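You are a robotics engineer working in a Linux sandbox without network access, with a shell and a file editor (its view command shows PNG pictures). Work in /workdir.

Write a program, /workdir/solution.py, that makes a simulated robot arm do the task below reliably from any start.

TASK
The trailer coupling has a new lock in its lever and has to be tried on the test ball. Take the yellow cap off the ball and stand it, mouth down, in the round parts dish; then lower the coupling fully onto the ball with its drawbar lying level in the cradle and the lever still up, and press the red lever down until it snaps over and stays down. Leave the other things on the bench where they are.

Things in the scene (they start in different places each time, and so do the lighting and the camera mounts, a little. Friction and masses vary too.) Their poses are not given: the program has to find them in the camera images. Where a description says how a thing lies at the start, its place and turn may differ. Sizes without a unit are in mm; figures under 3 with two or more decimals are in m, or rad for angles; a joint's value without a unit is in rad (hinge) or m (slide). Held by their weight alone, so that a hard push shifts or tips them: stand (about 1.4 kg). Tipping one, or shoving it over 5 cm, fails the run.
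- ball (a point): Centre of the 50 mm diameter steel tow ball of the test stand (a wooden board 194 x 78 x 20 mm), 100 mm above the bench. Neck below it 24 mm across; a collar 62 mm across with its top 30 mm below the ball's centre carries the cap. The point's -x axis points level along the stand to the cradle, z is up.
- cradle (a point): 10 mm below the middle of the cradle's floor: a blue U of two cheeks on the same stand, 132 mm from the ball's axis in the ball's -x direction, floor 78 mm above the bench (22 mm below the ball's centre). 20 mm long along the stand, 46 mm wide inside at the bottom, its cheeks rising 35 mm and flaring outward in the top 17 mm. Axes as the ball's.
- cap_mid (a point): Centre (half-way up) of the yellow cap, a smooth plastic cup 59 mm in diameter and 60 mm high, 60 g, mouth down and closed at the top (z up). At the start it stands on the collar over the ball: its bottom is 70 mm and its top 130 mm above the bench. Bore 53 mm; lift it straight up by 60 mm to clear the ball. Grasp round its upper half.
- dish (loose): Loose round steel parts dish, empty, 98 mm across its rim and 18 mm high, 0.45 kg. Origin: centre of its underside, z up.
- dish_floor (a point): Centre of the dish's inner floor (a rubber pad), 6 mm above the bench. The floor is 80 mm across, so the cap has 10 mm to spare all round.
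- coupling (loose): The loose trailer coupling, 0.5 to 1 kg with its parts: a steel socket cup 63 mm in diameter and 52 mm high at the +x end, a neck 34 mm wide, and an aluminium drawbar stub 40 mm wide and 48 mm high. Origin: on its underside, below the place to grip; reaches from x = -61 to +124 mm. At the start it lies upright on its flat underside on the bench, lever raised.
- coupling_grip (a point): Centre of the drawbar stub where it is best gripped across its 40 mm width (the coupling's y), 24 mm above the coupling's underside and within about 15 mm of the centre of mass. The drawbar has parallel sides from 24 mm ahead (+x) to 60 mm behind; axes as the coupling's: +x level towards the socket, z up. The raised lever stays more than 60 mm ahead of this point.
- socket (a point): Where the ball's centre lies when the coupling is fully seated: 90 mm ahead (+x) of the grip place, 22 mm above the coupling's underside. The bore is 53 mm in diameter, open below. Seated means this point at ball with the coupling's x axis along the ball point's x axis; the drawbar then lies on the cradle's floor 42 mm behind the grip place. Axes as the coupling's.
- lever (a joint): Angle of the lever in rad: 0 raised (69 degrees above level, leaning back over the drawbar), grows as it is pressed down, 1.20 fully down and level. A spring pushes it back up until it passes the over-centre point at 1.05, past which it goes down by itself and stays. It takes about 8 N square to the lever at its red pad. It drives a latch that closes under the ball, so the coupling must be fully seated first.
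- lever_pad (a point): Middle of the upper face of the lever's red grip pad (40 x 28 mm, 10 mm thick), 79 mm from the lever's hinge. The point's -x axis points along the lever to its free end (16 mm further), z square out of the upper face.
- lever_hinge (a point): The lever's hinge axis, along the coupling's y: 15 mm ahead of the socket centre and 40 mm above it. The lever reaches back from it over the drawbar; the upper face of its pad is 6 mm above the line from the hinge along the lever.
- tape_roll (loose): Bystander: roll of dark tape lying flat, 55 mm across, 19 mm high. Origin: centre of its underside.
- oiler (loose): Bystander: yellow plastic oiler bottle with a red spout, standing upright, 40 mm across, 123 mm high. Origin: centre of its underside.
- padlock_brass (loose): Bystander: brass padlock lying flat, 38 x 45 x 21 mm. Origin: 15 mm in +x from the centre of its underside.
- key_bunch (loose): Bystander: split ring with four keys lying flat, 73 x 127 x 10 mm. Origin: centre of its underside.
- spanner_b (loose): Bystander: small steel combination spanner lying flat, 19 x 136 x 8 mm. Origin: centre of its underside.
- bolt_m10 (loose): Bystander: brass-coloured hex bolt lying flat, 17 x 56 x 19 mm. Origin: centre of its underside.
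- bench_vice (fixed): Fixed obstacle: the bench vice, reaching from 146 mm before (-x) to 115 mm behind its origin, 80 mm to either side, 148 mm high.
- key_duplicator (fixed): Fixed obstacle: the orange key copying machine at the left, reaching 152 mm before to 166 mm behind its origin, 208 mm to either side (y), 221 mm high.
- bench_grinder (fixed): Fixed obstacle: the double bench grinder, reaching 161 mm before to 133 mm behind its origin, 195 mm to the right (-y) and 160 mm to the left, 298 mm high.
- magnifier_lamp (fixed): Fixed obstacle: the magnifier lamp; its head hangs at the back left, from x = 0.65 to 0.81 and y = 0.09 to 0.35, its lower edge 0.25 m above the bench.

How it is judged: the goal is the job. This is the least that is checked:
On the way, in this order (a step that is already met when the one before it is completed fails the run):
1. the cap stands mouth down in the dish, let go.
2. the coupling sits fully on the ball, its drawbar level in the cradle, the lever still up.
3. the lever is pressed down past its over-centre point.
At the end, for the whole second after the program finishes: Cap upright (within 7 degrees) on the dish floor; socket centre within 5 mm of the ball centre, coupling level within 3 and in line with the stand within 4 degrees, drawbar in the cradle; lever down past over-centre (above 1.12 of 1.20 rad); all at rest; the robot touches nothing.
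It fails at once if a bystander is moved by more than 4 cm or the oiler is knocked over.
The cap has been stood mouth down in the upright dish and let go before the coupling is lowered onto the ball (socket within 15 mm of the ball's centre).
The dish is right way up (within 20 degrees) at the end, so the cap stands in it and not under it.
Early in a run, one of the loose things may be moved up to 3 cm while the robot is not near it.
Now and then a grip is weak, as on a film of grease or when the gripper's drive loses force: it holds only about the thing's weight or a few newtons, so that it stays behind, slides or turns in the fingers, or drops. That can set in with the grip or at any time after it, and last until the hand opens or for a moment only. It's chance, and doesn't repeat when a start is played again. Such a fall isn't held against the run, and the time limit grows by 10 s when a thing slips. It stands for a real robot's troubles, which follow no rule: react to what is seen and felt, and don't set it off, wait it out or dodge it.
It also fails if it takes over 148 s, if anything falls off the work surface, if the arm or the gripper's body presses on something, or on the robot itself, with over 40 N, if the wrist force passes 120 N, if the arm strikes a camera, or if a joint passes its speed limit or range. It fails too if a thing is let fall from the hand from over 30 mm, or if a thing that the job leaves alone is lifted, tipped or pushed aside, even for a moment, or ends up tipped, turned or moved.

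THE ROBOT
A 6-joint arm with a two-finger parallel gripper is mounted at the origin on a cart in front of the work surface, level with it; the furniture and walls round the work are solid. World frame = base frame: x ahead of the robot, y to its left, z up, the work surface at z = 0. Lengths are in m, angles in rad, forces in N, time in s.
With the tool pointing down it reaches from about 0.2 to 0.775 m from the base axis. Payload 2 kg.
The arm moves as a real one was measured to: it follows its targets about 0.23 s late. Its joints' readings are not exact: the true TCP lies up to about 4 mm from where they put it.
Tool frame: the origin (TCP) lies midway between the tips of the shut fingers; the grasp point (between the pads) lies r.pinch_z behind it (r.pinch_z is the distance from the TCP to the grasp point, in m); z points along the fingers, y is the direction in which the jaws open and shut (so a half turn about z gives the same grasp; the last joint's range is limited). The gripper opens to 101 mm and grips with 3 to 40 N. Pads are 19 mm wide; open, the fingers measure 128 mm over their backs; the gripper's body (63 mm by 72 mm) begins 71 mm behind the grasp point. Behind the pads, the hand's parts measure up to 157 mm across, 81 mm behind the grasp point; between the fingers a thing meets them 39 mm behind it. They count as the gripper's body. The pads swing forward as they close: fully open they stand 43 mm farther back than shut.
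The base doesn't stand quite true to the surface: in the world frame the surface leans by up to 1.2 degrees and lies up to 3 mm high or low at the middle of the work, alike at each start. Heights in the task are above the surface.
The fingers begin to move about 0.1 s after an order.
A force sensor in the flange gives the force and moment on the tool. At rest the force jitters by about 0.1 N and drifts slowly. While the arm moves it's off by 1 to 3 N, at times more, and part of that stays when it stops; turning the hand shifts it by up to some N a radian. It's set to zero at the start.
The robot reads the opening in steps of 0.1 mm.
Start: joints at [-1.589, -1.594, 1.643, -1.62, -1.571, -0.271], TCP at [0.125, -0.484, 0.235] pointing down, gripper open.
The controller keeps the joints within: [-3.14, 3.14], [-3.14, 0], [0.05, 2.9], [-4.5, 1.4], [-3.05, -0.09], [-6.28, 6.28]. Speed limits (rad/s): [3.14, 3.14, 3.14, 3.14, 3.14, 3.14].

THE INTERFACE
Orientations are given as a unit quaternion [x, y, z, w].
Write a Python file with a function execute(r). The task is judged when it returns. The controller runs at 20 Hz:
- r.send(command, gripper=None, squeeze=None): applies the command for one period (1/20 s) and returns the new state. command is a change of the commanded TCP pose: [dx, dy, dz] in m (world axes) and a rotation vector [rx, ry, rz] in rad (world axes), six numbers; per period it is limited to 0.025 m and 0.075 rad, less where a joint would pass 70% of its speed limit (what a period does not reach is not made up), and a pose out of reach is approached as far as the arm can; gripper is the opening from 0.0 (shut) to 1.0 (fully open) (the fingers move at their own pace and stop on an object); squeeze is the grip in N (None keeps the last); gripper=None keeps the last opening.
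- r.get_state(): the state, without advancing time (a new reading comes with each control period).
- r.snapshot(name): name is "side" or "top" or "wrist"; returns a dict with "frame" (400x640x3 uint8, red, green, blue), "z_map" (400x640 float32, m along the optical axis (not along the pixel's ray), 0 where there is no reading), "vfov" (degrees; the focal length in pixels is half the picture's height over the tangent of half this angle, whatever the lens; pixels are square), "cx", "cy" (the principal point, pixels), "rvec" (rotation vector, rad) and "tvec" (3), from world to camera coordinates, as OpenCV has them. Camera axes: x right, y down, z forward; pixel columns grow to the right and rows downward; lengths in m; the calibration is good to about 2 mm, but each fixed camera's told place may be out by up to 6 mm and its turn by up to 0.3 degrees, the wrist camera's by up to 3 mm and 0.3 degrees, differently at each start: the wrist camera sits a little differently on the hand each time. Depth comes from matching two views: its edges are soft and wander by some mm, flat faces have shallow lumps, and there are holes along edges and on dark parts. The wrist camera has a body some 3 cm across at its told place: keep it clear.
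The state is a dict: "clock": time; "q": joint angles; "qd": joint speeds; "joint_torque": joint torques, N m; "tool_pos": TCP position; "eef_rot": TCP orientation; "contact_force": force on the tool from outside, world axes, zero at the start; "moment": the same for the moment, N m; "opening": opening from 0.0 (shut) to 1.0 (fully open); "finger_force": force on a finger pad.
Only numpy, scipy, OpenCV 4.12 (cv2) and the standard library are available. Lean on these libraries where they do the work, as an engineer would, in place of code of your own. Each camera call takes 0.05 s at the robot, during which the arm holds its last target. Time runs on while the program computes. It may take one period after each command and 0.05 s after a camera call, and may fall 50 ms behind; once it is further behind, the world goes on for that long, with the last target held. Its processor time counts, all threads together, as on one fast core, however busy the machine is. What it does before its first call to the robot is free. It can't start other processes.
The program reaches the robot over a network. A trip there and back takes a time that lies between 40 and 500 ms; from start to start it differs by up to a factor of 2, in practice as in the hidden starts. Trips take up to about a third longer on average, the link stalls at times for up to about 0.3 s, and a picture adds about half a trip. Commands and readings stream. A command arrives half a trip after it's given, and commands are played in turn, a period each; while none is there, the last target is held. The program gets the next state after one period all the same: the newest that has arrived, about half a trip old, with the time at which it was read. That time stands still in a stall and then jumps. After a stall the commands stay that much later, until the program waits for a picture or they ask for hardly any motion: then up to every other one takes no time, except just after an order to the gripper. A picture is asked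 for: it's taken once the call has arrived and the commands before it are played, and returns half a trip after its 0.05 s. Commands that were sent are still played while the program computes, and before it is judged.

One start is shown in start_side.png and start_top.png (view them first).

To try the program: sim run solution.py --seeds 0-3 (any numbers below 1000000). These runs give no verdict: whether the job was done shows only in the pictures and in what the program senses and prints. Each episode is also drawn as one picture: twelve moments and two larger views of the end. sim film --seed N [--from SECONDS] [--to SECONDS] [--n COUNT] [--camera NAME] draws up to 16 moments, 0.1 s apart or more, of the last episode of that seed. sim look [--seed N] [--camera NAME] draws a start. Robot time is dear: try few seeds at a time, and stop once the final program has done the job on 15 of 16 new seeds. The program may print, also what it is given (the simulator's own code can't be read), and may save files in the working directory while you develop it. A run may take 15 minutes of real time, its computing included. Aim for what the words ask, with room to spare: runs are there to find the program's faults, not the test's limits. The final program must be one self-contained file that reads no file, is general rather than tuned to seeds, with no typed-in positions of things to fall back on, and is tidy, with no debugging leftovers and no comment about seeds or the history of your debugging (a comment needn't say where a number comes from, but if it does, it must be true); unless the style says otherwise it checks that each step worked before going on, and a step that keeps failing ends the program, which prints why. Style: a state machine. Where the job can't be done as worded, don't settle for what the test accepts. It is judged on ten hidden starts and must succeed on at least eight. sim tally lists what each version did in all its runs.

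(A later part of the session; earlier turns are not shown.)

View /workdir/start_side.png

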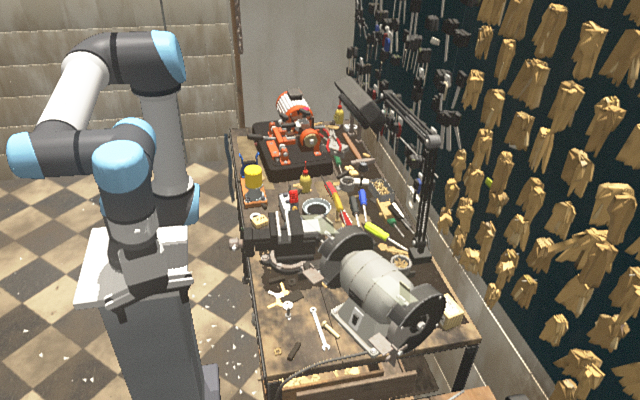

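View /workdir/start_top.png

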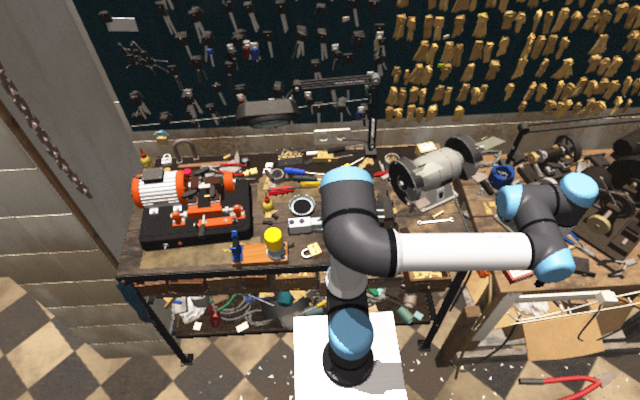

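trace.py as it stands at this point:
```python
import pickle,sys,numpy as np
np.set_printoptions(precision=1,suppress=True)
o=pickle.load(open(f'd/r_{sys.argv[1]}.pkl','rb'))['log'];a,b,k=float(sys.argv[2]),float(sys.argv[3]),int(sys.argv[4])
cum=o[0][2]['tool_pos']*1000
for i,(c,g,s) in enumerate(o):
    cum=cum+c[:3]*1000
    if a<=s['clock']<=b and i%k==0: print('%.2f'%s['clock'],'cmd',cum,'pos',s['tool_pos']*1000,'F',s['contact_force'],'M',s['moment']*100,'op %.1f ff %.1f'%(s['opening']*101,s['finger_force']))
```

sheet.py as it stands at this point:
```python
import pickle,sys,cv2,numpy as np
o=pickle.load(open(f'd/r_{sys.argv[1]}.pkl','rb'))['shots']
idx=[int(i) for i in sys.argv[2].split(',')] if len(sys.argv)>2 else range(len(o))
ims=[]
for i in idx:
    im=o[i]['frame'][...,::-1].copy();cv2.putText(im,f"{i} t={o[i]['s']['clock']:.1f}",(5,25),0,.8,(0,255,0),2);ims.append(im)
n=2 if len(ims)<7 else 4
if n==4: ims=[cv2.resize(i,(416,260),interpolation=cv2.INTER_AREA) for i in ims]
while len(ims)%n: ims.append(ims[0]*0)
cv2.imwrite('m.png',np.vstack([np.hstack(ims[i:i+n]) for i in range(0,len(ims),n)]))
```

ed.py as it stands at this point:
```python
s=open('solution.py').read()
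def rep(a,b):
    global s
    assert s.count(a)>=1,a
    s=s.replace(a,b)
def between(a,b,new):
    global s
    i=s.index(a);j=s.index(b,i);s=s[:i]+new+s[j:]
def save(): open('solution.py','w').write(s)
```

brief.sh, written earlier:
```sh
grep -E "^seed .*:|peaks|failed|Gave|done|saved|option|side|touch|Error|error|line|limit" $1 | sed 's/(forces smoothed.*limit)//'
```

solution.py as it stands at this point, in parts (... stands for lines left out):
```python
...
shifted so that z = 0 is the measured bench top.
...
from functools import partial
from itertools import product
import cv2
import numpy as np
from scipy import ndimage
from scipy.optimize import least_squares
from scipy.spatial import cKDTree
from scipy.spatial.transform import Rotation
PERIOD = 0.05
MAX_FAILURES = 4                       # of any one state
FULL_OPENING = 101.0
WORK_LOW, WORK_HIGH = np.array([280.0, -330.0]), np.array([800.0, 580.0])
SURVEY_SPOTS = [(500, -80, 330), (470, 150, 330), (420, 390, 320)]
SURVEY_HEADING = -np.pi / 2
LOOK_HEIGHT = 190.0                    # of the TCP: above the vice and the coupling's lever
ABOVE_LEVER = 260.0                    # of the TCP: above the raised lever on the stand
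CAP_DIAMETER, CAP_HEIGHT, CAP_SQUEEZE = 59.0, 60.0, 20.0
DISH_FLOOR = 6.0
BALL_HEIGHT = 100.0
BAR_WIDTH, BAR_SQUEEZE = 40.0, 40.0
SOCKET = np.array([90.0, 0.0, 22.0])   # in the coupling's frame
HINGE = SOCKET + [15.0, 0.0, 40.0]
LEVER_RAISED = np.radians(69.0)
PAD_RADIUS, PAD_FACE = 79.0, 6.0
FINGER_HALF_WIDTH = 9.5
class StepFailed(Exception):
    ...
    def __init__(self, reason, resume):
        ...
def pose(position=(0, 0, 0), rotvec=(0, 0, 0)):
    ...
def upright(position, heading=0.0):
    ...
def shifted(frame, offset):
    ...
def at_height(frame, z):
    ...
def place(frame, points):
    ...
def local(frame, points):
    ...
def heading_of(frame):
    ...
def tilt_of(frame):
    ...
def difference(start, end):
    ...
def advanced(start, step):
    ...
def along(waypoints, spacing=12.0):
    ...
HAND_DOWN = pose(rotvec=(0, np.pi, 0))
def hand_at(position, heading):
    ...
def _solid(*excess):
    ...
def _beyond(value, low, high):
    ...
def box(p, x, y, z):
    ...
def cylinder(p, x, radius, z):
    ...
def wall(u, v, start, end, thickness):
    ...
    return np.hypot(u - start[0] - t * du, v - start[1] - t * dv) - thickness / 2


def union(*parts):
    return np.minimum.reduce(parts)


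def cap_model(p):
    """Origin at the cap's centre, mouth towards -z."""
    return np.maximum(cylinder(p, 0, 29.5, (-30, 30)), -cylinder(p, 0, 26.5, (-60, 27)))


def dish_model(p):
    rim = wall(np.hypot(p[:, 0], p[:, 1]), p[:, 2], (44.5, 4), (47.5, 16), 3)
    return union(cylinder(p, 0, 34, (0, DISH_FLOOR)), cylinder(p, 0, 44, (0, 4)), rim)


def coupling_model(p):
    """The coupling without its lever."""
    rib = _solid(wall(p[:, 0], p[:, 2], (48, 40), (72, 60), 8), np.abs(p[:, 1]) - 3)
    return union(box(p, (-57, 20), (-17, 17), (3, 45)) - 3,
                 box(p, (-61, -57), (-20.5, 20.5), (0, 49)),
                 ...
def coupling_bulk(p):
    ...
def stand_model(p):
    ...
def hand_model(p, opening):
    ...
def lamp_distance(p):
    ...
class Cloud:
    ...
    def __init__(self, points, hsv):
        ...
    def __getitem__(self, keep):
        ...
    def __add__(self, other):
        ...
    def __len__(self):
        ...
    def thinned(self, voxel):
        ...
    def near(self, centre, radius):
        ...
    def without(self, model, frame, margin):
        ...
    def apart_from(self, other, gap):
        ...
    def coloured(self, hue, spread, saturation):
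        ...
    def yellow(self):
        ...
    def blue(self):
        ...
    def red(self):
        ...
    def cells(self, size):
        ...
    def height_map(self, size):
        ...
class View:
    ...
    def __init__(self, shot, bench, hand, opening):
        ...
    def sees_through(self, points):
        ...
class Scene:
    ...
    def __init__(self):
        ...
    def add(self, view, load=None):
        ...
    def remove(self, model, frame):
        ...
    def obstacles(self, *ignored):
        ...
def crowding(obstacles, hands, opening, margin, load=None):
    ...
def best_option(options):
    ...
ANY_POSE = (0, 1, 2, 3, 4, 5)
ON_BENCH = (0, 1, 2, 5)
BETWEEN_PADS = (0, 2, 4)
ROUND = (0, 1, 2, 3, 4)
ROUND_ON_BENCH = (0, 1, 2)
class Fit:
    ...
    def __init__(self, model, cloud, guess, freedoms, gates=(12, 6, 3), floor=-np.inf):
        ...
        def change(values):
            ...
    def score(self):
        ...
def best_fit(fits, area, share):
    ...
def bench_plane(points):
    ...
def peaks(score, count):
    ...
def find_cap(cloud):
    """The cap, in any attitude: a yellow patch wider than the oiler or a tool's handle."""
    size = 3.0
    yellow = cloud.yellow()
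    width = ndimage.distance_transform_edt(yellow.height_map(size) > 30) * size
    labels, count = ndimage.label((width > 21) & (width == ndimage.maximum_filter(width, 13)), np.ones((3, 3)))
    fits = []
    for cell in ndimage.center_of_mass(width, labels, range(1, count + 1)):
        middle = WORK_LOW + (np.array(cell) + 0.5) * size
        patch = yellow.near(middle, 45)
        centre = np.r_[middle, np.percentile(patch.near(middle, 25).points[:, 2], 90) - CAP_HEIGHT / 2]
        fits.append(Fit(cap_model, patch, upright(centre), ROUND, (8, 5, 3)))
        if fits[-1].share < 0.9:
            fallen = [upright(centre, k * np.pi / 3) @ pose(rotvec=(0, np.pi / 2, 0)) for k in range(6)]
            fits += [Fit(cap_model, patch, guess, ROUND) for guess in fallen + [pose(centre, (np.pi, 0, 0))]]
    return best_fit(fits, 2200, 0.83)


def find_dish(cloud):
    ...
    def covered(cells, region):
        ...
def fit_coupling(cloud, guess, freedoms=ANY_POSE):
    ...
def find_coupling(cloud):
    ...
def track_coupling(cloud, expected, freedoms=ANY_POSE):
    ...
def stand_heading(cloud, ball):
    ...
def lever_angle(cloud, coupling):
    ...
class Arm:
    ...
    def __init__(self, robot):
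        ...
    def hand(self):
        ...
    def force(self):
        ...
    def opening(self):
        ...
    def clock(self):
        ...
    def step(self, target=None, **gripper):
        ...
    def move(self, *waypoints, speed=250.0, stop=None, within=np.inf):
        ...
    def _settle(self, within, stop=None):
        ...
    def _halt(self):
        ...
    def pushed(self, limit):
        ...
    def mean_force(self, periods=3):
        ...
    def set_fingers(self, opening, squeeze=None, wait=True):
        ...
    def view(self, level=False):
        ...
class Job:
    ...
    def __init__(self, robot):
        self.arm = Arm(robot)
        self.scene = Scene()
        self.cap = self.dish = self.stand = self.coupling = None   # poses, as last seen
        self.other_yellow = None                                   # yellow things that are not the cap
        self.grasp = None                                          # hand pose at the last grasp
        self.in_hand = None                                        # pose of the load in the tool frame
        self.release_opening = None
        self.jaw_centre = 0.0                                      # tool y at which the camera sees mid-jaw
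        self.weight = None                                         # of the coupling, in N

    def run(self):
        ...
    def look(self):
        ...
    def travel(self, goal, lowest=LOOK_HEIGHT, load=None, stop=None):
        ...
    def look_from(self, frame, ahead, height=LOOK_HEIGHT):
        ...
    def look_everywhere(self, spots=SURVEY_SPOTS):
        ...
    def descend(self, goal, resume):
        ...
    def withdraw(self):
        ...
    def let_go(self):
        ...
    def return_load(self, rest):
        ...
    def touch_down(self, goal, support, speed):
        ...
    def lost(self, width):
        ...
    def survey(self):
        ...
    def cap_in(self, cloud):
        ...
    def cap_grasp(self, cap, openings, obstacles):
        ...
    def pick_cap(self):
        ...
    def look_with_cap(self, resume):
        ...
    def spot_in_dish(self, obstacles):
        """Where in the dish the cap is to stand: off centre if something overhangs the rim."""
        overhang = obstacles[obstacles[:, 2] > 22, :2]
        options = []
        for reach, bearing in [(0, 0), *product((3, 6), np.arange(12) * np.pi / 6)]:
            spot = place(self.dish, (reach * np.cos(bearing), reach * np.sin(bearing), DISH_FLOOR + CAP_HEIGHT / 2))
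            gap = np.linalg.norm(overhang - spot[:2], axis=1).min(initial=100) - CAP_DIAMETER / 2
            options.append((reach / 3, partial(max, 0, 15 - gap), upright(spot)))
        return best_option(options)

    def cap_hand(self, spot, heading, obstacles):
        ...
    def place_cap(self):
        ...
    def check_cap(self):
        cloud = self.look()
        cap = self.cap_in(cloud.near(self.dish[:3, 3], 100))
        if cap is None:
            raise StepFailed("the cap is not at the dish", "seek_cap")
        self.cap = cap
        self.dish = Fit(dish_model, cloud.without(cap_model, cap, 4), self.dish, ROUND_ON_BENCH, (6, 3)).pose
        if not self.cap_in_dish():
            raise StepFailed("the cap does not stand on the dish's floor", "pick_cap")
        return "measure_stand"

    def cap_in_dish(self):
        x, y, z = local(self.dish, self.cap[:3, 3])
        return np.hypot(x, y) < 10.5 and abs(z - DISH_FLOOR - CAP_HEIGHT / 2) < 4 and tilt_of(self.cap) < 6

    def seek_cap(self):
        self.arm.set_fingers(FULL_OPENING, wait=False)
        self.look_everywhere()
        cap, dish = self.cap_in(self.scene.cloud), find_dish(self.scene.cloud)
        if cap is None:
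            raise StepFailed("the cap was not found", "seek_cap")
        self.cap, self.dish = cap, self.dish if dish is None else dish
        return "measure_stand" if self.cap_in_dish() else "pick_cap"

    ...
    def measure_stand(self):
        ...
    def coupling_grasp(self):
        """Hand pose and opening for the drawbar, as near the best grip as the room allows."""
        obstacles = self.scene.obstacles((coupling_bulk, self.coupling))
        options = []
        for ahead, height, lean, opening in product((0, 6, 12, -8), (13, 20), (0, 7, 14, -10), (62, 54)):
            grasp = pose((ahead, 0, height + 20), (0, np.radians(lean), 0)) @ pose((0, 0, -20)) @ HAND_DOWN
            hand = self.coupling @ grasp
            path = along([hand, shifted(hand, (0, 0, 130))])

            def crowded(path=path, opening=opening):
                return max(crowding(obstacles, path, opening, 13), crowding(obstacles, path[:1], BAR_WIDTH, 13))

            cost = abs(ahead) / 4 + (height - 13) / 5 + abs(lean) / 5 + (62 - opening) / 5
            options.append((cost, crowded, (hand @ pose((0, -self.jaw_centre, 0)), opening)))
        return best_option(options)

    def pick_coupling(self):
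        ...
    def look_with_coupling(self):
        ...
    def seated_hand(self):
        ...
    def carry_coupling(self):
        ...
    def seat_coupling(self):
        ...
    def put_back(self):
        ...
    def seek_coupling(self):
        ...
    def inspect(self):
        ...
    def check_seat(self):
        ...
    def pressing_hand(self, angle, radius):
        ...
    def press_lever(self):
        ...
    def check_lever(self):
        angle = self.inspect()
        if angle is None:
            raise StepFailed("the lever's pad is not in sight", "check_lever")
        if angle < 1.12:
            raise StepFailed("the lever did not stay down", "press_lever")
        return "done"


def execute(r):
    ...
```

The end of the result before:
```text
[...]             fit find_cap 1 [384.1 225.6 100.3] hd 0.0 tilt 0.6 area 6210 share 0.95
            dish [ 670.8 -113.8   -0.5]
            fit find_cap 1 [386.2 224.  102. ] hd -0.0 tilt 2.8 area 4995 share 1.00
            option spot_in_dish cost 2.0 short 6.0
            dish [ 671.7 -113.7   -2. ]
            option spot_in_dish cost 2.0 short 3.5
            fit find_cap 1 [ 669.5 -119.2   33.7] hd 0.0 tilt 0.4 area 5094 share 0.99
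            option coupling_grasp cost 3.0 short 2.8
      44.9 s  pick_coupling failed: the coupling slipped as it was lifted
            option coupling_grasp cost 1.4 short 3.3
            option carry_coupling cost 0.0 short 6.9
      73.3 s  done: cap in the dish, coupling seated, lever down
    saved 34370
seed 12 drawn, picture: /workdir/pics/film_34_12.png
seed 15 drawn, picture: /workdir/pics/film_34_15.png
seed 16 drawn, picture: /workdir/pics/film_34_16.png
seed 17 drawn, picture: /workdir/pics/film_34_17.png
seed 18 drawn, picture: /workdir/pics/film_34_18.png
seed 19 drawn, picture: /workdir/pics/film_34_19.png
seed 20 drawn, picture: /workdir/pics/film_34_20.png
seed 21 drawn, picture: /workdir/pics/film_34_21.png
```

```bash
cd /workdir; sed -n '/^seed 21: /,/saved/p' o.txt | sed -n '18,40p';python3 trace.py 34370 33 43 6 | cut -c1-7,32-140; echo; python3 trace.py 34550 31 42 6| cut -c1-7,32-140; python3 sheet.py 34550 9,10; cp m.png m2.png; python3 sheet.py 34370 9,10;  python3 -c "
import cv2,numpy as np
cv2.imwrite('m.png',np.vstack([cv2.imread('m2.png'),cv2.imread('m.png')]))"; wc solution.py
```

View /workdir/m.png

```text
            touch True dz -1.0 [-0.9  0.4  4.2] support 2.0
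      28.5 s  check_cap
            fit find_cap 1 [ 669.5 -119.2   33.7] hd 0.0 tilt 0.4 area 5094 share 0.99
      29.7 s  measure_stand
            fit measure_stand 2 [386.  222.  101.3] hd -84.7 tilt 0.0 area 23139 share 0.86
      32.8 s  pick_coupling
            fit track_coupling 1 [580.7 155.9  -1.1] hd -87.9 tilt 0.3 area 11115 share 0.93
            lever 0.10189983028910321
            option coupling_grasp cost 3.0 short 2.8
            fit track_coupling 1 [579.8 161.6  10.8] hd -87.9 tilt 6.2 area 8163 share 0.98
      44.9 s  pick_coupling failed: the coupling slipped as it was lifted
      44.9 s  pick_coupling
            fit track_coupling 1 [579.7 156.1  -1.3] hd -87.2 tilt 0.5 area 10962 share 0.92
            lever 0.09602127436414443
            option coupling_grasp cost 1.4 short 3.3
            fit track_coupling 1 [578.9 157.6  11.8] hd -87.2 tilt 0.6 area 7767 share 0.99
      53.1 s  carry_coupling
            option carry_coupling cost 0.0 short 6.9
      56.5 s  seat_coupling
            fit track_coupling 1 [377.2 311.4 142.6] hd -84.7 tilt 0.2 area 6237 share 0.96
            side [-1.4  1.2  0.8] inhand [ 1.5  0.8 21.1]
            touch True dz -0.3 [ 0.9 -0.1  5.8] support 5.4
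      63.0 s  check_seat
33.12 cos [379.3 254.7 187.8] F [-1.5 -1.3  0.4] M [ 4.1 -0.9 -1.6] op 74.0 ff 0.0
33.42 cos [379.3 254.7 187.8] F [-1.6 -1.3  0.4] M [ 5.3 -1.4 -2.8] op 73.6 ff 0.0
33.71 cos [392.4 246.2 188.2] F [-1.3 -1.7 -0.6] M [ 9.4  7.1 -5.3] op 62.0 ff 0.0
33.98 cos [438.4 216.  189.2] F [-2.3 -0.5 -0.7] M [ 7.8  3.3 -5.1] op 62.0 ff 0.0
34.26 cos [499.3 175.4 190.6] F [-0.6 -1.7 -1.5] M [ 1.8 -6.3 -4. ] op 62.0 ff 0.0
34.59 cos [550.6 139.7 191. ] F [-2.4 -2.   0.5] M [ -3.3 -10.   -4.6] op 62.0 ff 0.0
35.81 cos [558.4 134.  191.1] F [-1.9 -0.8  0.1] M [ 4.6 -2.3 -4.3] op 62.0 ff 0.0
36.12 cos [558.4 134.  191.1] F [-1.9 -1.1  0.2] M [ 4.  -2.  -3.6] op 62.0 ff 0.0
36.42 cos [561.7 138.  191.2] F [-2.9 -1.5  0.6] M [-0.4  1.9 -3.4] op 53.9 ff 0.0
36.68 cos [572.8 151.2 185.8] F [-2.7 -0.6  1.9] M [ 3.5 -3.7 -3.7] op 53.9 ff 0.0
37.02 cos [577.8 156.1 145.3] F [-0.7 -0.2  0.1] M [ 0.7 -0.5 -2.3] op 53.9 ff 0.0
37.31 cos [578.7 156.2 103.4] F [-1.8 -0.7 -0.7] M [ 0.  -1.4 -4.1] op 53.9 ff 0.0
37.62 cos [579.1 156.1  63. ] F [-1.5 -1.7 -0.2] M [ 0.8 -0.3 -3.5] op 53.9 ff 0.0
37.91 cos [579.3 156.   43.5] F [-1.3 -1.6  1. ] M [ 0.9 -0.9 -1.2] op 53.9 ff 0.0
38.23 cos [579.5 155.9  26.6] F [-1.4 -1.1  0. ] M [ 0.9 -0.1 -3.1] op 53.9 ff 0.0
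38.50 cos [579.5 155.9  20.9] F [-1.8 -1.  -0. ] M [ 1.6 -1.  -2.1] op 53.9 ff 0.0
38.77 cos [579.6 155.9  20.3] F [-1.4 -1.1  0.3] M [ 2. -1. -3.] op 53.9 ff 0.0
39.12 cos [579.6 155.9  20.2] F [-3.6 -0.8  6.4] M [ -4.3 129.7  -6.5] op 40.5 ff 2.9
39.42 cos [579.7 155.9  20.5] F [-2.4 -1.2  4.4] M [ 0.1 49.5 -6.2] op 39.1 ff 39.2
39.73 cos [579.7 155.9  20.5] F [-2.5 -1.   4.2] M [-0.3 49.6 -4.1] op 39.1 ff 39.2
40.02 cos [578.8 155.9  23.1] F [-0.7 -1.6 -8.5] M [10.9 -1.  -1.2] op 39.1 ff 39.1
40.33 cos [578.8 155.9  32.9] F [-1.4 -1.6 -8.5] M [11.  -1.7 -1.5] op 39.0 ff 39.0
40.62 cos [578.7 155.9  34.3] F [-1.5 -1.2 -8.5] M [10.3 -1.6 -2.9] op 39.0 ff 39.1
40.91 cos [578.7 155.9  34.4] F [-1.9 -1.2 -8.4] M [10.6 -2.  -3.4] op 39.0 ff 39.1
41.23 cos [578.7 155.9  34.4] F [-1.7 -1.  -8.3] M [10.9 -0.1 -3. ] op 39.0 ff 39.1
41.48 cos [578.7 155.9  34.4] F [-1.5 -1.  -8.1] M [10.6 -0.7 -2.2] op 39.0 ff 39.1
42.43 cos [578.7 155.9  34.4] F [-1.8 -1.  -8.3] M [10.5 -0.  -3. ] op 39.0 ff 39.1
42.73 cos [578.8 155.9  33.5] F [-2.  -1.3 -7. ] M [ 3.4  2.3 -4.2] op 39.0 ff 39.1

31.13 cos [522.8 129.6 191.3] F [ 4.3 -6.1 -0.5] M [ -6.7  -7.7 -15.5] op 74.0 ff 0.0
31.44 cos [467.2 172.2 190.6] F [ 3.6 -7.6  0.9] M [ -4.4  -1.3 -15.9] op 74.0 ff 0.0
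31.73 cos [417.3 210.  189.6] F [ 1.5 -5.2 -0.7] M [  0.1   5.4 -16.2] op 74.0 ff 0.0
32.05 cos [383.9 234.5 189. ] F [ 1.3 -6.1 -1. ] M [ -0.8   3.7 -14.5] op 74.0 ff 0.0
33.18 cos [379.4 237.5 188.7] F [ 1.1 -7.3 -0.1] M [ -5.2   0.  -14.4] op 74.0 ff 0.0
33.43 cos [379.4 237.5 188.7] F [ 1.3 -7.5 -0.4] M [ -5.7   0.4 -14.5] op 74.0 ff 0.0
33.80 cos [386.1 227.2 188.9] F [ 0.7 -7.9  1.1] M [  4.3   8.4 -15.4] op 62.0 ff 0.0
34.09 cos [417.7 179.1 189.7] F [ 1.4 -7.2 -0.9] M [ -0.9   2.7 -15.9] op 62.0 ff 0.0
34.36 cos [457.  117.8 190.7] F [ 1.4 -7.5  0.6] M [-13.   -2.9 -14.4] op 62.0 ff 0.0
34.69 cos [478.4  81.9 191.1] F [ 1.4 -7.   0.8] M [ -8.6  -1.7 -14.9] op 62.0 ff 0.0
36.19 cos [482.3  75.5 191.2] F [ 1.2 -7.4 -0.1] M [ -5.5   0.  -15. ] op 62.0 ff 0.0
36.50 cos [482.3  75.5 191.2] F [ 1.3 -7.4 -0.2] M [ -5.    1.3 -15.4] op 62.0 ff 0.0
36.74 cos [481.9  77.  191.2] F [ 1.2 -7.8 -0.6] M [ -9.4  -0.3 -14.7] op 62.0 ff 0.0
37.10 cos [478.5  93.2 182.8] F [ 2.1 -7.   2.1] M [ -3.8   1.3 -15.9] op 62.0 ff 0.0
37.42 cos [478.1  97.  143.9] F [ 3.3 -7.8  0.3] M [ -7.3  -0.3 -15.2] op 62.0 ff 0.0
37.72 cos [478.6  96.9  99.5] F [ 1.9 -7.   0.6] M [ -7.7   0.7 -14.5] op 62.0 ff 0.0
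37.97 cos [478.7  96.7  67.1] F [ 1.  -6.4  1.4] M [ -8.3  -1.6 -14.3] op 62.0 ff 0.0
38.30 cos [478.8  96.5  44.2] F [ 1.8 -7.   1. ] M [ -5.8  -0.4 -15.6] op 62.0 ff 0.0
38.57 cos [478.9  96.4  29.7] F [ 1.9 -6.7  0.2] M [ -5.8  -0.4 -15.4] op 62.0 ff 0.0
38.90 cos [478.9  96.3  21.8] F [ 1.1 -7.3  0.1] M [ -6.8   0.7 -16.2] op 62.0 ff 0.0
39.21 cos [478.9  96.3  21.1] F [ 1.2 -7.1  0.1] M [ -7.5   0.9 -15.8] op 62.0 ff 0.0
39.48 cos [478.9  96.3  21.1] F [ 1.3 -7.3 -0.4] M [ -8.3  -0.6 -15.4] op 60.0 ff 0.0
39.80 cos [479.4  96.3  21.6] F [ 1.3 -6.9  7.4] M [  8.4  19.9 -17. ] op 39.1 ff 37.0
40.12 cos [479.4  96.3  21.6] F [ 1.4 -6.6  7.4] M [  9.3  19.8 -16.6] op 39.1 ff 37.0
40.40 cos [479.4  96.3  21.6] F [ 1.  -6.8  7.3] M [  9.2  18.4 -16.5] op 39.1 ff 37.0
40.72 cos [478.3  96.4  28.1] F [ 1.2 -7.4 -6.5] M [  0.8   4.2 -15.4] op 39.0 ff 38.8
40.95 cos [478.3  96.5  34.2] F [ 1.4 -7.  -7.1] M [  1.8   3.  -15.7] op 39.0 ff 38.8
41.31 cos [478.2  96.5  35.5] F [ 1.6 -7.7 -7. ] M [  1.2   3.  -14.6] op 39.0 ff 38.8
 1076  5377 48039 solution.py
```

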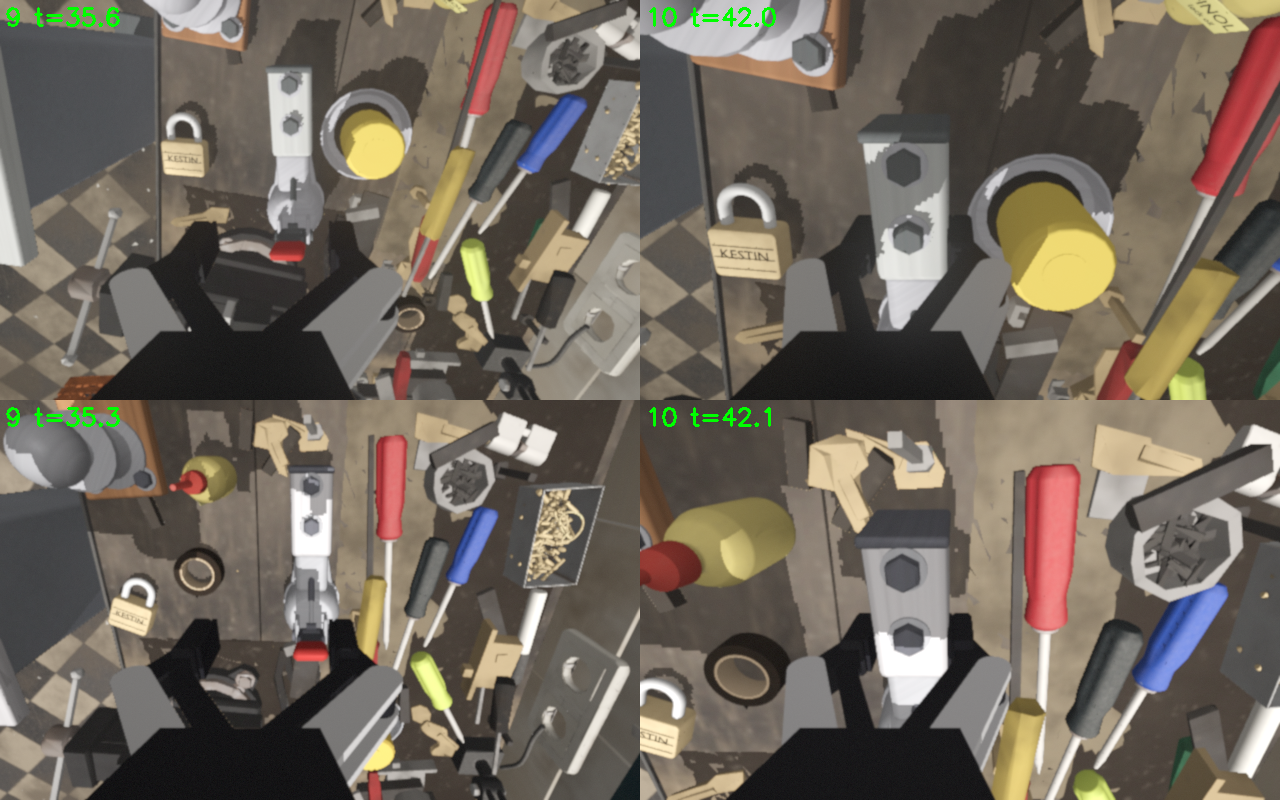

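```bash
cd /workdir; python3 - <<'E'
from ed import *
between("def cap_model","def dish_model",'''def cap_model(p):
    """The cap's outside. Origin at its centre, mouth towards -z."""
    return cylinder(p, 0, CAP_DIAMETER / 2, (-CAP_HEIGHT / 2, CAP_HEIGHT / 2))


def hollow_cap_model(p):
    return np.maximum(cap_model(p), -cylinder(p, 0, 26.5, (-60, 27)))


''')
rep("fits += [Fit(cap_model, patch, guess, ROUND) for guess in fallen + [pose(centre, (np.pi, 0, 0))]]","fallen.append(pose(centre, (np.pi, 0, 0)))\n            fits += [Fit(hollow_cap_model, patch, guess, ROUND) for guess in fallen]")
rep("return max(crowding(obstacles, path, opening, 13), crowding(obstacles, path[:1], BAR_WIDTH, 13))","return crowding(obstacles, path, opening, 12) + crowding(obstacles, path[:1], BAR_WIDTH, 7)")
rep("(13, 20), (0, 7, 14, -10)","(13, 20, 24), (0, 7, 14, -10)")
rep('''        overhang = obstacles[obstacles[:, 2] > 22, :2]
''','''        later_grasp = place(self.coupling, [(0, -50, 0), (0, 50, 0)])
        overhang = np.vstack([obstacles[obstacles[:, 2] > 22], later_grasp])[:, :2]
''')
rep("off centre if something overhangs the rim.","off centre if room is short on one side.")
rep('''            raise StepFailed("the cap does not stand on the dish's floor", "pick_cap")
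        return "measure_stand"''','''            raise StepFailed("the cap does not stand on the dish's floor", "pick_cap")
        return "done" if self.locked else "measure_stand"''')
rep('''        return "measure_stand" if self.cap_in_dish() else "pick_cap"''','''        return "revisit_cap" if self.cap_in_dish() else "pick_cap"''')
rep('''    def cap_in_dish(self):''','''    def revisit_cap(self):
        self.look_from(upright(self.dish[:3, 3], SURVEY_HEADING), 0, self.free_height)
        return "check_cap"

    def cap_in_dish(self):''')
rep('''"press_lever")
        return "done"''','''"press_lever")
        self.locked = True
        return "revisit_cap"''')
rep("self.look_from(upright(self.dish[:3, 3], SURVEY_HEADING), 0, self.free_height)","self.travel(hand_at((*self.dish[:2, 3], LOOK_HEIGHT), SURVEY_HEADING))")
rep("        self.weight = None ","        self.locked = False                                        # the lever has been seen to stay down\n        self.weight = None ")
save()
E
cat > drop.txt <<'E'

_tr=Job.travel
_cnt={}
def _t2(self,goal,lowest=LOOK_HEIGHT,load=None,stop=None):
    if load and load[0] is WHAT and not _cnt:
        _cnt[1]=1;rec=self.arm.robot;o=rec.send;n=[0];k=int(goal[0,3]*7)%22+6
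        def send(c,gripper=None,squeeze=None):
            n[0]+=1
            if n[0]==k:
                print('inject at',self.arm.clock,self.arm.target[:3,3])
                if WHAT is cap_model: return o(c,gripper=.65)
                return o(c,gripper=0,squeeze=3)
            if n[0]==k+5 and WHAT is cap_model: return o(c,gripper=0)
            return o(c,gripper,squeeze)
        rec.send=send
    return _tr(self,goal,lowest,load,stop)
Job.travel=_t2
E
(cat drop.txt; echo "WHAT=coupling_bulk") > x.txt; python3 dev.py x.txt; sim run devrun.py --seeds 22-25 > o.txt; sed -i 's/failed|/failed|inject|/' brief.sh;  sh brief.sh o.txt | grep -v -E "find_cap|dish \["
```

```text
seed 22: ran (73.97 s, 2.32 s of it while the program computed)
  peaks : {'wrist_N': 12.31, 'joint_speed': 0.31}
            option spot_in_dish cost 1.0 short 6.9
            option spot_in_dish cost 1.0 short 4.3
            option spot_in_dish cost 1.0 short 4.6
            option carry_coupling cost 0.0 short 4.1
    inject at 49.3583 [419.6 179.1 156.5]
      72.3 s  done: cap in the dish, coupling seated, lever down
    saved 36566
seed 23: ran (63.89 s, 2.05 s of it while the program computed)
  peaks : {'wrist_N': 12.08, 'joint_speed': 0.23}
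            option spot_in_dish cost 0.0 short 3.3
            option spot_in_dish cost 1.0 short 4.3
    inject at 42.1333 [493.2 193.3 163.7]
      62.3 s  done: cap in the dish, coupling seated, lever down
    saved 36430
seed 24: ran (88.03 s, 7.52 s of it while the program computed)
  peaks : {'wrist_N': 21.18, 'joint_speed': 0.42}
            option spot_in_dish cost 2.0 short 23.7
            option cap_grasp cost 4.5 short 17.1
            option travel cost 0.0 short 4.6
            option spot_in_dish cost 2.0 short 24.5
            option cap_hand cost 0.0 short 3.7
            option cap_hand cost 8.2 short 4.0
    inject at 45.7083 [478.8 138.2 156.3]
      49.2 s  seat_coupling failed: the coupling slipped out of the hand
      58.1 s  seek_coupling failed: the coupling was not found upright
      67.1 s  seek_coupling failed: the coupling was not found upright
      76.2 s  seek_coupling failed: the coupling was not found upright
      85.3 s  seek_coupling failed: the coupling was not found upright
    Gave up in seek_coupling: the coupling was not found upright.
    saved 32210
seed 25: ran (99.14 s, 6.55 s of it while the program computed)
  peaks : {'wrist_N': 54.11, 'joint_speed': 0.36}
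            option spot_in_dish cost 2.0 short 26.6
            option cap_grasp cost 4.5 short 12.3
            option spot_in_dish cost 2.0 short 23.1
            option cap_hand cost 0.0 short 1.2
            option cap_hand cost 0.0 short 1.2
    inject at 48.65 [366.7 265.5 156.3]
            touch False dz 46.7 [ 4.1 -2.2 12. ] support 5.2
      56.0 s  seat_coupling failed: the coupling caught on its way down
      59.1 s  seat_coupling failed: the coupling slipped out of the hand
      67.9 s  seek_coupling failed: the coupling was not found upright
      77.5 s  seek_coupling failed: the coupling was not found upright
      87.0 s  seek_coupling failed: the coupling was not found upright
      96.5 s  seek_coupling failed: the coupling was not found upright
    Gave up in seek_coupling: the coupling was not found upright.
    saved 35899
seed 22 drawn, picture: /workdir/pics/film_38_22.png
seed 23 drawn, picture: /workdir/pics/film_38_23.png
seed 24 drawn, picture: /workdir/pics/film_38_24.png
seed 25 drawn, picture: /workdir/pics/film_38_25.png
```

```bash
cd /workdir; sed -n '/^seed 24: /,/saved/p' o.txt | sed -n '8,42p'; sed -n '/^seed 25: /,/saved/p' o.txt | sed -n '30,50p'; python3 trace.py 36566 49 52 4 | cut -c1-7,32-140; python3 sheet.py 32210 6,7,11,14; cp m.png m2.png; python3 sheet.py 35899 11,12,13,15;  python3 -c "
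import cv2,numpy as np
cv2.imwrite('m.png',np.vstack([cv2.imread('m2.png'),cv2.imread('m.png')]))"
```

View /workdir/m.png

```text
       8.9 s  pick_cap
            fit find_cap 1 [383.  180.8 100.6] hd 0.0 tilt 0.3 area 3735 share 0.96
            fit look_with_cap 2 [380.7 181.9 174.2] hd 0.0 tilt 0.5 area 7398 share 0.99
      17.4 s  place_cap
            option spot_in_dish cost 2.0 short 23.7
            option cap_grasp cost 4.5 short 17.1
            option travel cost 0.0 short 4.6
            fit look_with_cap 2 [609.6  81.3 172.7] hd 90.0 tilt 0.5 area 6750 share 0.99
            dish [617.3  77.1  -0.8]
            option spot_in_dish cost 2.0 short 24.5
            option cap_hand cost 0.0 short 3.7
            fit look_with_cap 2 [608.5  74.6  63.2] hd 90.2 tilt 33.1 area 5013 share 0.98
            option cap_hand cost 8.2 short 4.0
            side [-0.6  0.4  0.9] inhand [  3.6  -4.5 -18.2]
            touch True dz -1.8 [-1.6  0.2  7.7] support 2.0
      31.3 s  check_cap
            fit find_cap 1 [608.9  78.3  35.2] hd -0.0 tilt 0.6 area 4779 share 0.97
      32.5 s  measure_stand
            fit measure_stand 2 [381.  182.3 100.4] hd -90.8 tilt 0.0 area 21897 share 0.87
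      35.8 s  pick_coupling
            fit track_coupling 1 [493.  113.5  -0.1] hd -111.0 tilt 0.5 area 12123 share 0.94
            lever 0.0907628012331283
            fit track_coupling 1 [492.8 114.5  13.5] hd -111.0 tilt 0.5 area 5859 share 0.94
      44.2 s  carry_coupling
    inject at 45.7083 [478.8 138.2 156.3]
      47.3 s  seat_coupling
            fit track_coupling 11 [382.5 256.3 166.5] hd -90.8 tilt 21.1 area 2493 share 0.52
      49.2 s  seat_coupling failed: the coupling slipped out of the hand
      49.2 s  seek_coupling
            fit find_coupling 4 [632.4   4.8   2.4] hd 98.5 tilt 8.3 area 4860 share 0.46
            fit track_coupling 11 [383.8 295.2  73.2] hd -78.4 tilt 34.3 area 4086 share 0.48
      58.1 s  seek_coupling failed: the coupling was not found upright
      58.1 s  seek_coupling
            fit find_coupling 4 [632.5   5.1   2.4] hd 98.4 tilt 7.9 area 5049 share 0.45
            fit track_coupling 11 [362.5 276.1  90.7] hd -87.2 tilt 39.9 area 4635 share 0.46
      47.0 s  carry_coupling
            option carry_coupling cost 2.1 short 0.0
            option travel cost 0.0 short 0.0
    inject at 48.65 [366.7 265.5 156.3]
      50.8 s  seat_coupling
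            fit track_coupling 1 [474.6 106.7 178.1] hd -92.9 tilt 21.5 area 3717 share 0.88
            side [-6.6 -0.9 15.4] inhand [-11.6  -1.9 -22.6]
            touch False dz 46.7 [ 4.1 -2.2 12. ] support 5.2
      56.0 s  seat_coupling failed: the coupling caught on its way down
      56.0 s  seat_coupling
      59.1 s  seat_coupling failed: the coupling slipped out of the hand
      59.1 s  seek_coupling
            fit find_coupling 4 [532.5 205.3   0.2] hd -148.5 tilt 10.3 area 11277 share 0.58
            fit track_coupling 11 [537.3  82.4  80.6] hd -96.8 tilt 74.7 area 2556 share 0.63
      67.9 s  seek_coupling failed: the coupling was not found upright
      67.9 s  seek_coupling
            fit find_coupling 4 [533.2 205.2   0.4] hd -149.2 tilt 10.3 area 11718 share 0.57
            fit track_coupling 11 [518.6  84.5  66.6] hd -93.1 tilt 43.4 area 2250 share 0.60
      77.5 s  seek_coupling failed: the coupling was not found upright
      77.5 s  seek_coupling
            fit find_coupling 4 [532.8 206.2   0.1] hd -148.8 tilt 10.4 area 12042 share 0.56
49.13 cos [442.1  92.7 101.2] F [ 2.   1.8 -7. ] M [ 7.8  0.  -6.4] op 39.4 ff 38.6
49.36 cos [441.9  92.8 131.6] F [ 1.2  2.3 -6.7] M [ 9.2 -2.3 -7.5] op 39.4 ff 38.6
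49.57 cos [441.1  94.2 149.3] F [ 1.9  0.3 -6.2] M [-8.1 -5.8 -7.4] op 39.4 ff 38.6
49.71 cos [438.3 104.1 152.8] F [ 2.9 -0.2 -5. ] M [-19.1  -5.8  -7.5] op 39.4 ff 38.6
49.94 cos [426.6 149.  154. ] F [ 0.4  1.9 -4.3] M [-1.6 -0.8 -8. ] op 39.9 ff 6.2
50.12 cos [414.1 196.1 153.9] F [ 2.   0.4 -6. ] M [ 6.1 -1.4 -6.1] op 39.9 ff 5.9
50.33 cos [398.1 255.9 153.9] F [ 2.3 -0.1 -3.4] M [-25.3 -19.9  -0.5] op 40.2 ff 3.7
50.52 cos [385.9 296.6 153.4] F [ 2.8  1.9 -5.1] M [34.   5.8 -6. ] op 39.9 ff 4.5
50.66 cos [381.2 310.9 153. ] F [ 1.7  0.4 -5.7] M [-36.   28.9 -11.9] op 39.9 ff 5.9
50.92 cos [378.9 318.3 153. ] F [ 2.4 -0.6 -5.8] M [-39.9  -9.1  -6.2] op 39.9 ff 4.4
51.97 cos [378.6 319.3 153. ] F [ 2.3 -0.6 -5.5] M [-44.7  -9.2  -6. ] op 39.9 ff 4.4
```

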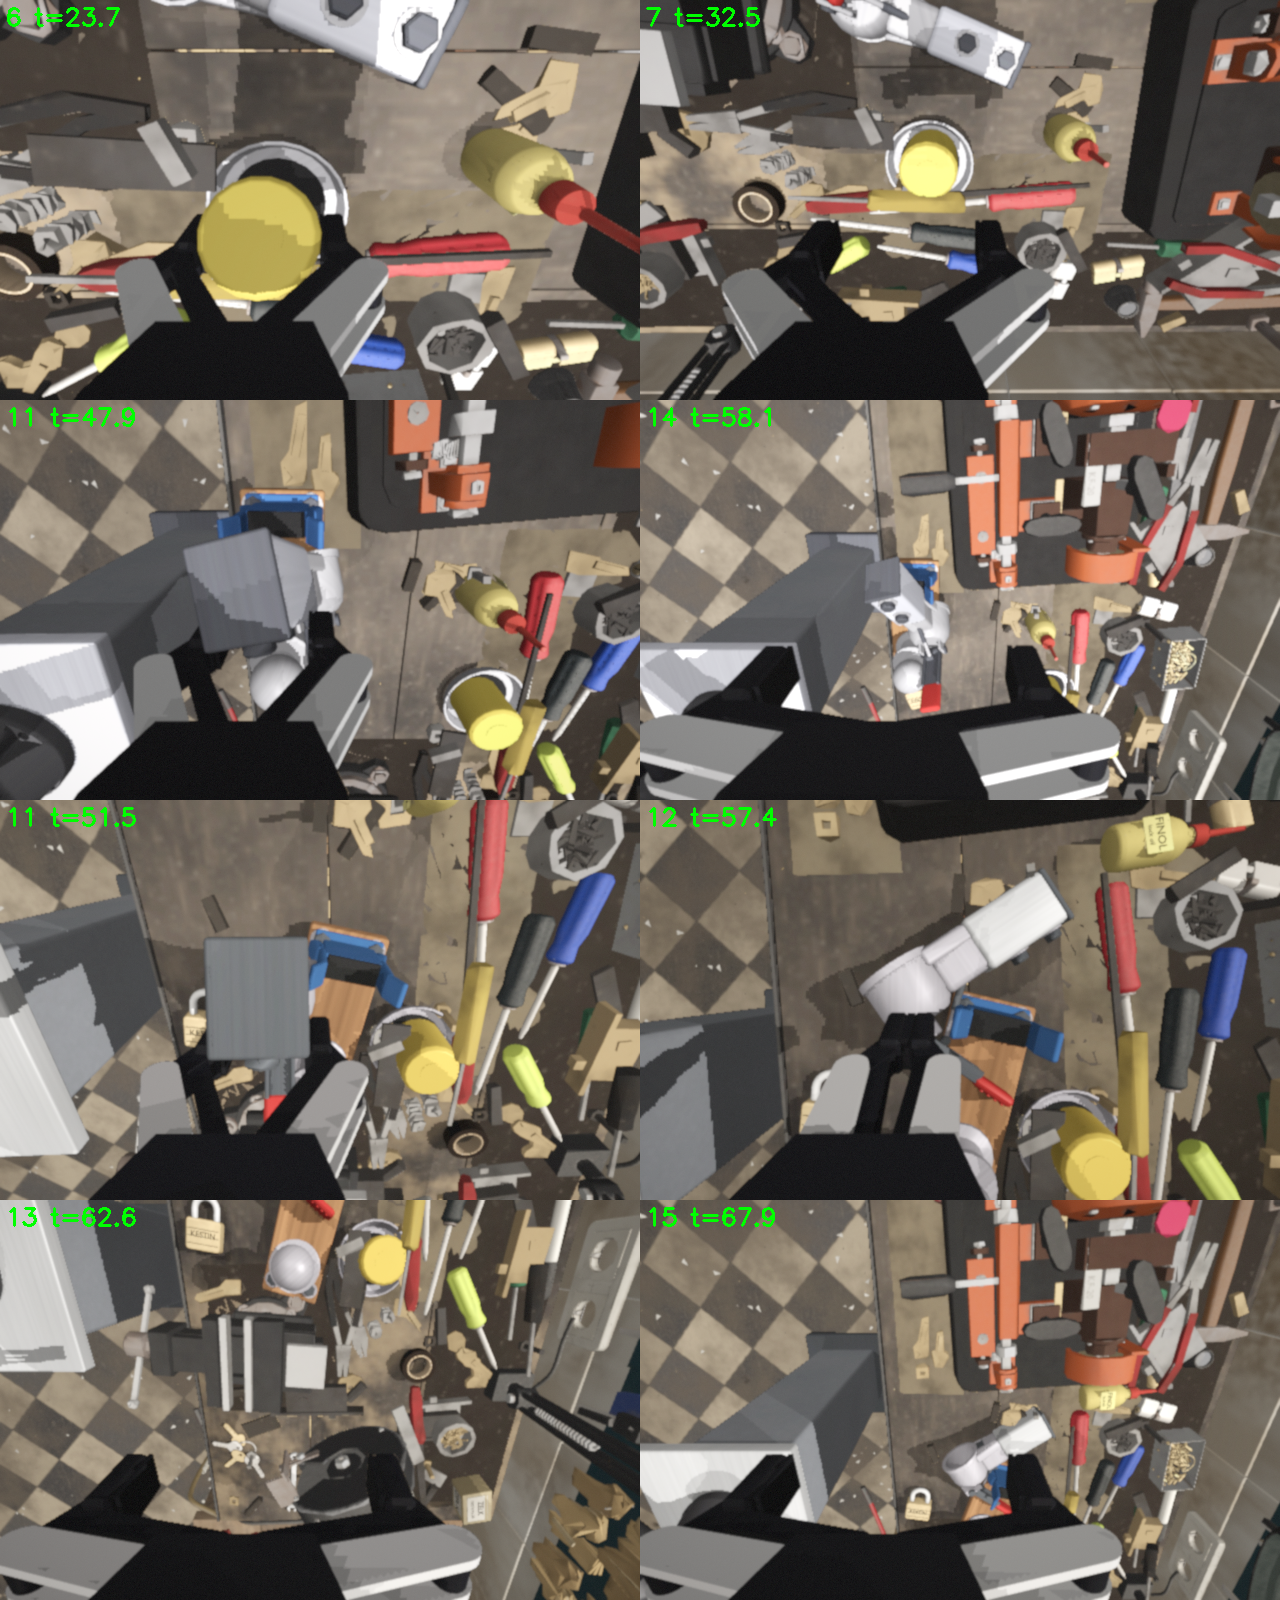

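```bash
cd /workdir; python3 - <<'E'
import pickle,glob,numpy as np
from scipy.spatial.transform import Rotation as R
np.set_printoptions(precision=1,suppress=True)
for f in sorted(glob.glob('d/r_*')):
    L=[l[2] for l in pickle.load(open(f,'rb'))['log']]
    op=np.array([s['opening']*101 for s in L]);z=np.array([s['tool_pos'][2]*1e3 for s in L])
    i=[k for k in range(len(L)) if 37<op[k]<41 and L[k]['finger_force']>30]
    if not i: continue
    i=i[0];a=[k for k in range(i-25,i) if op[k]>53.5 and z[k]<z[i]+1]
    b=[k for k in range(i,min(i+60,len(L))) if z[i]+12<z[k]<z[i]+15.5]
    if not a or not b: continue
    d=lambda n:np.mean([L[k][n] for k in b],0)-np.mean([L[k][n] for k in a],0)
    Rm=R.from_quat(L[i]['eef_rot']).as_matrix();F=d('contact_force');M=d('moment')
    print(f,'W %.1f'%-F[2],'com ahead of pads %.1f'%((M@Rm[:,1])/-F[2]*1000),'lean %.0f'%np.degrees(np.arccos(-Rm[2,2])),'Fx %.1f'%(F@Rm[:,0]))
E
```

```text
d/r_32210.pkl W 7.9 com ahead of pads 14.3 lean 1 Fx -0.3
d/r_32987.pkl W 8.7 com ahead of pads 9.4 lean 1 Fx 0.1
d/r_33274.pkl W 7.8 com ahead of pads 9.4 lean 1 Fx 0.1
d/r_33323.pkl W 7.7 com ahead of pads 10.7 lean 1 Fx -0.1
d/r_33578.pkl W 9.3 com ahead of pads 11.1 lean 0 Fx -0.0
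d/r_33606.pkl W 8.8 com ahead of pads 7.4 lean 0 Fx -0.3
d/r_34370.pkl W 8.6 com ahead of pads 9.8 lean 1 Fx -0.1
d/r_34442.pkl W 7.9 com ahead of pads 12.0 lean 1 Fx 0.3
d/r_34474.pkl W 7.9 com ahead of pads 10.4 lean 0 Fx -0.0
d/r_34550.pkl W 7.2 com ahead of pads 11.9 lean 1 Fx 0.1
d/r_34562.pkl W 9.9 com ahead of pads 5.5 lean 1 Fx -0.1
d/r_34912.pkl W 8.1 com ahead of pads 10.0 lean 1 Fx -0.0
d/r_34933.pkl W 9.6 com ahead of pads 10.0 lean 1 Fx 0.1
d/r_35620.pkl W 8.9 com ahead of pads 9.2 lean 1 Fx -0.1
d/r_35712.pkl W 9.1 com ahead of pads 7.0 lean 1 Fx 0.0
d/r_35899.pkl W 8.7 com ahead of pads 6.8 lean 1 Fx 0.1
d/r_35980.pkl W 9.3 com ahead of pads 5.5 lean 1 Fx -0.3
d/r_36009.pkl W 8.4 com ahead of pads 8.7 lean 0 Fx -0.4
d/r_36273.pkl W 7.9 com ahead of pads 10.1 lean 1 Fx -0.3
d/r_36430.pkl W 7.2 com ahead of pads 10.0 lean 1 Fx 0.2
d/r_36566.pkl W 6.8 com ahead of pads 6.6 lean 1 Fx -0.0
d/r_36868.pkl W 6.9 com ahead of pads 13.9 lean 1 Fx 0.2
d/r_37056.pkl W 8.0 com ahead of pads 9.2 lean 0 Fx 0.0
d/r_37295.pkl W 7.0 com ahead of pads -0.2 lean 1 Fx 0.1
d/r_37470.pkl W 1.2 com ahead of pads -19.5 lean 7 Fx -0.1
d/r_38476.pkl W 7.5 com ahead of pads 7.7 lean 0 Fx 0.1
```

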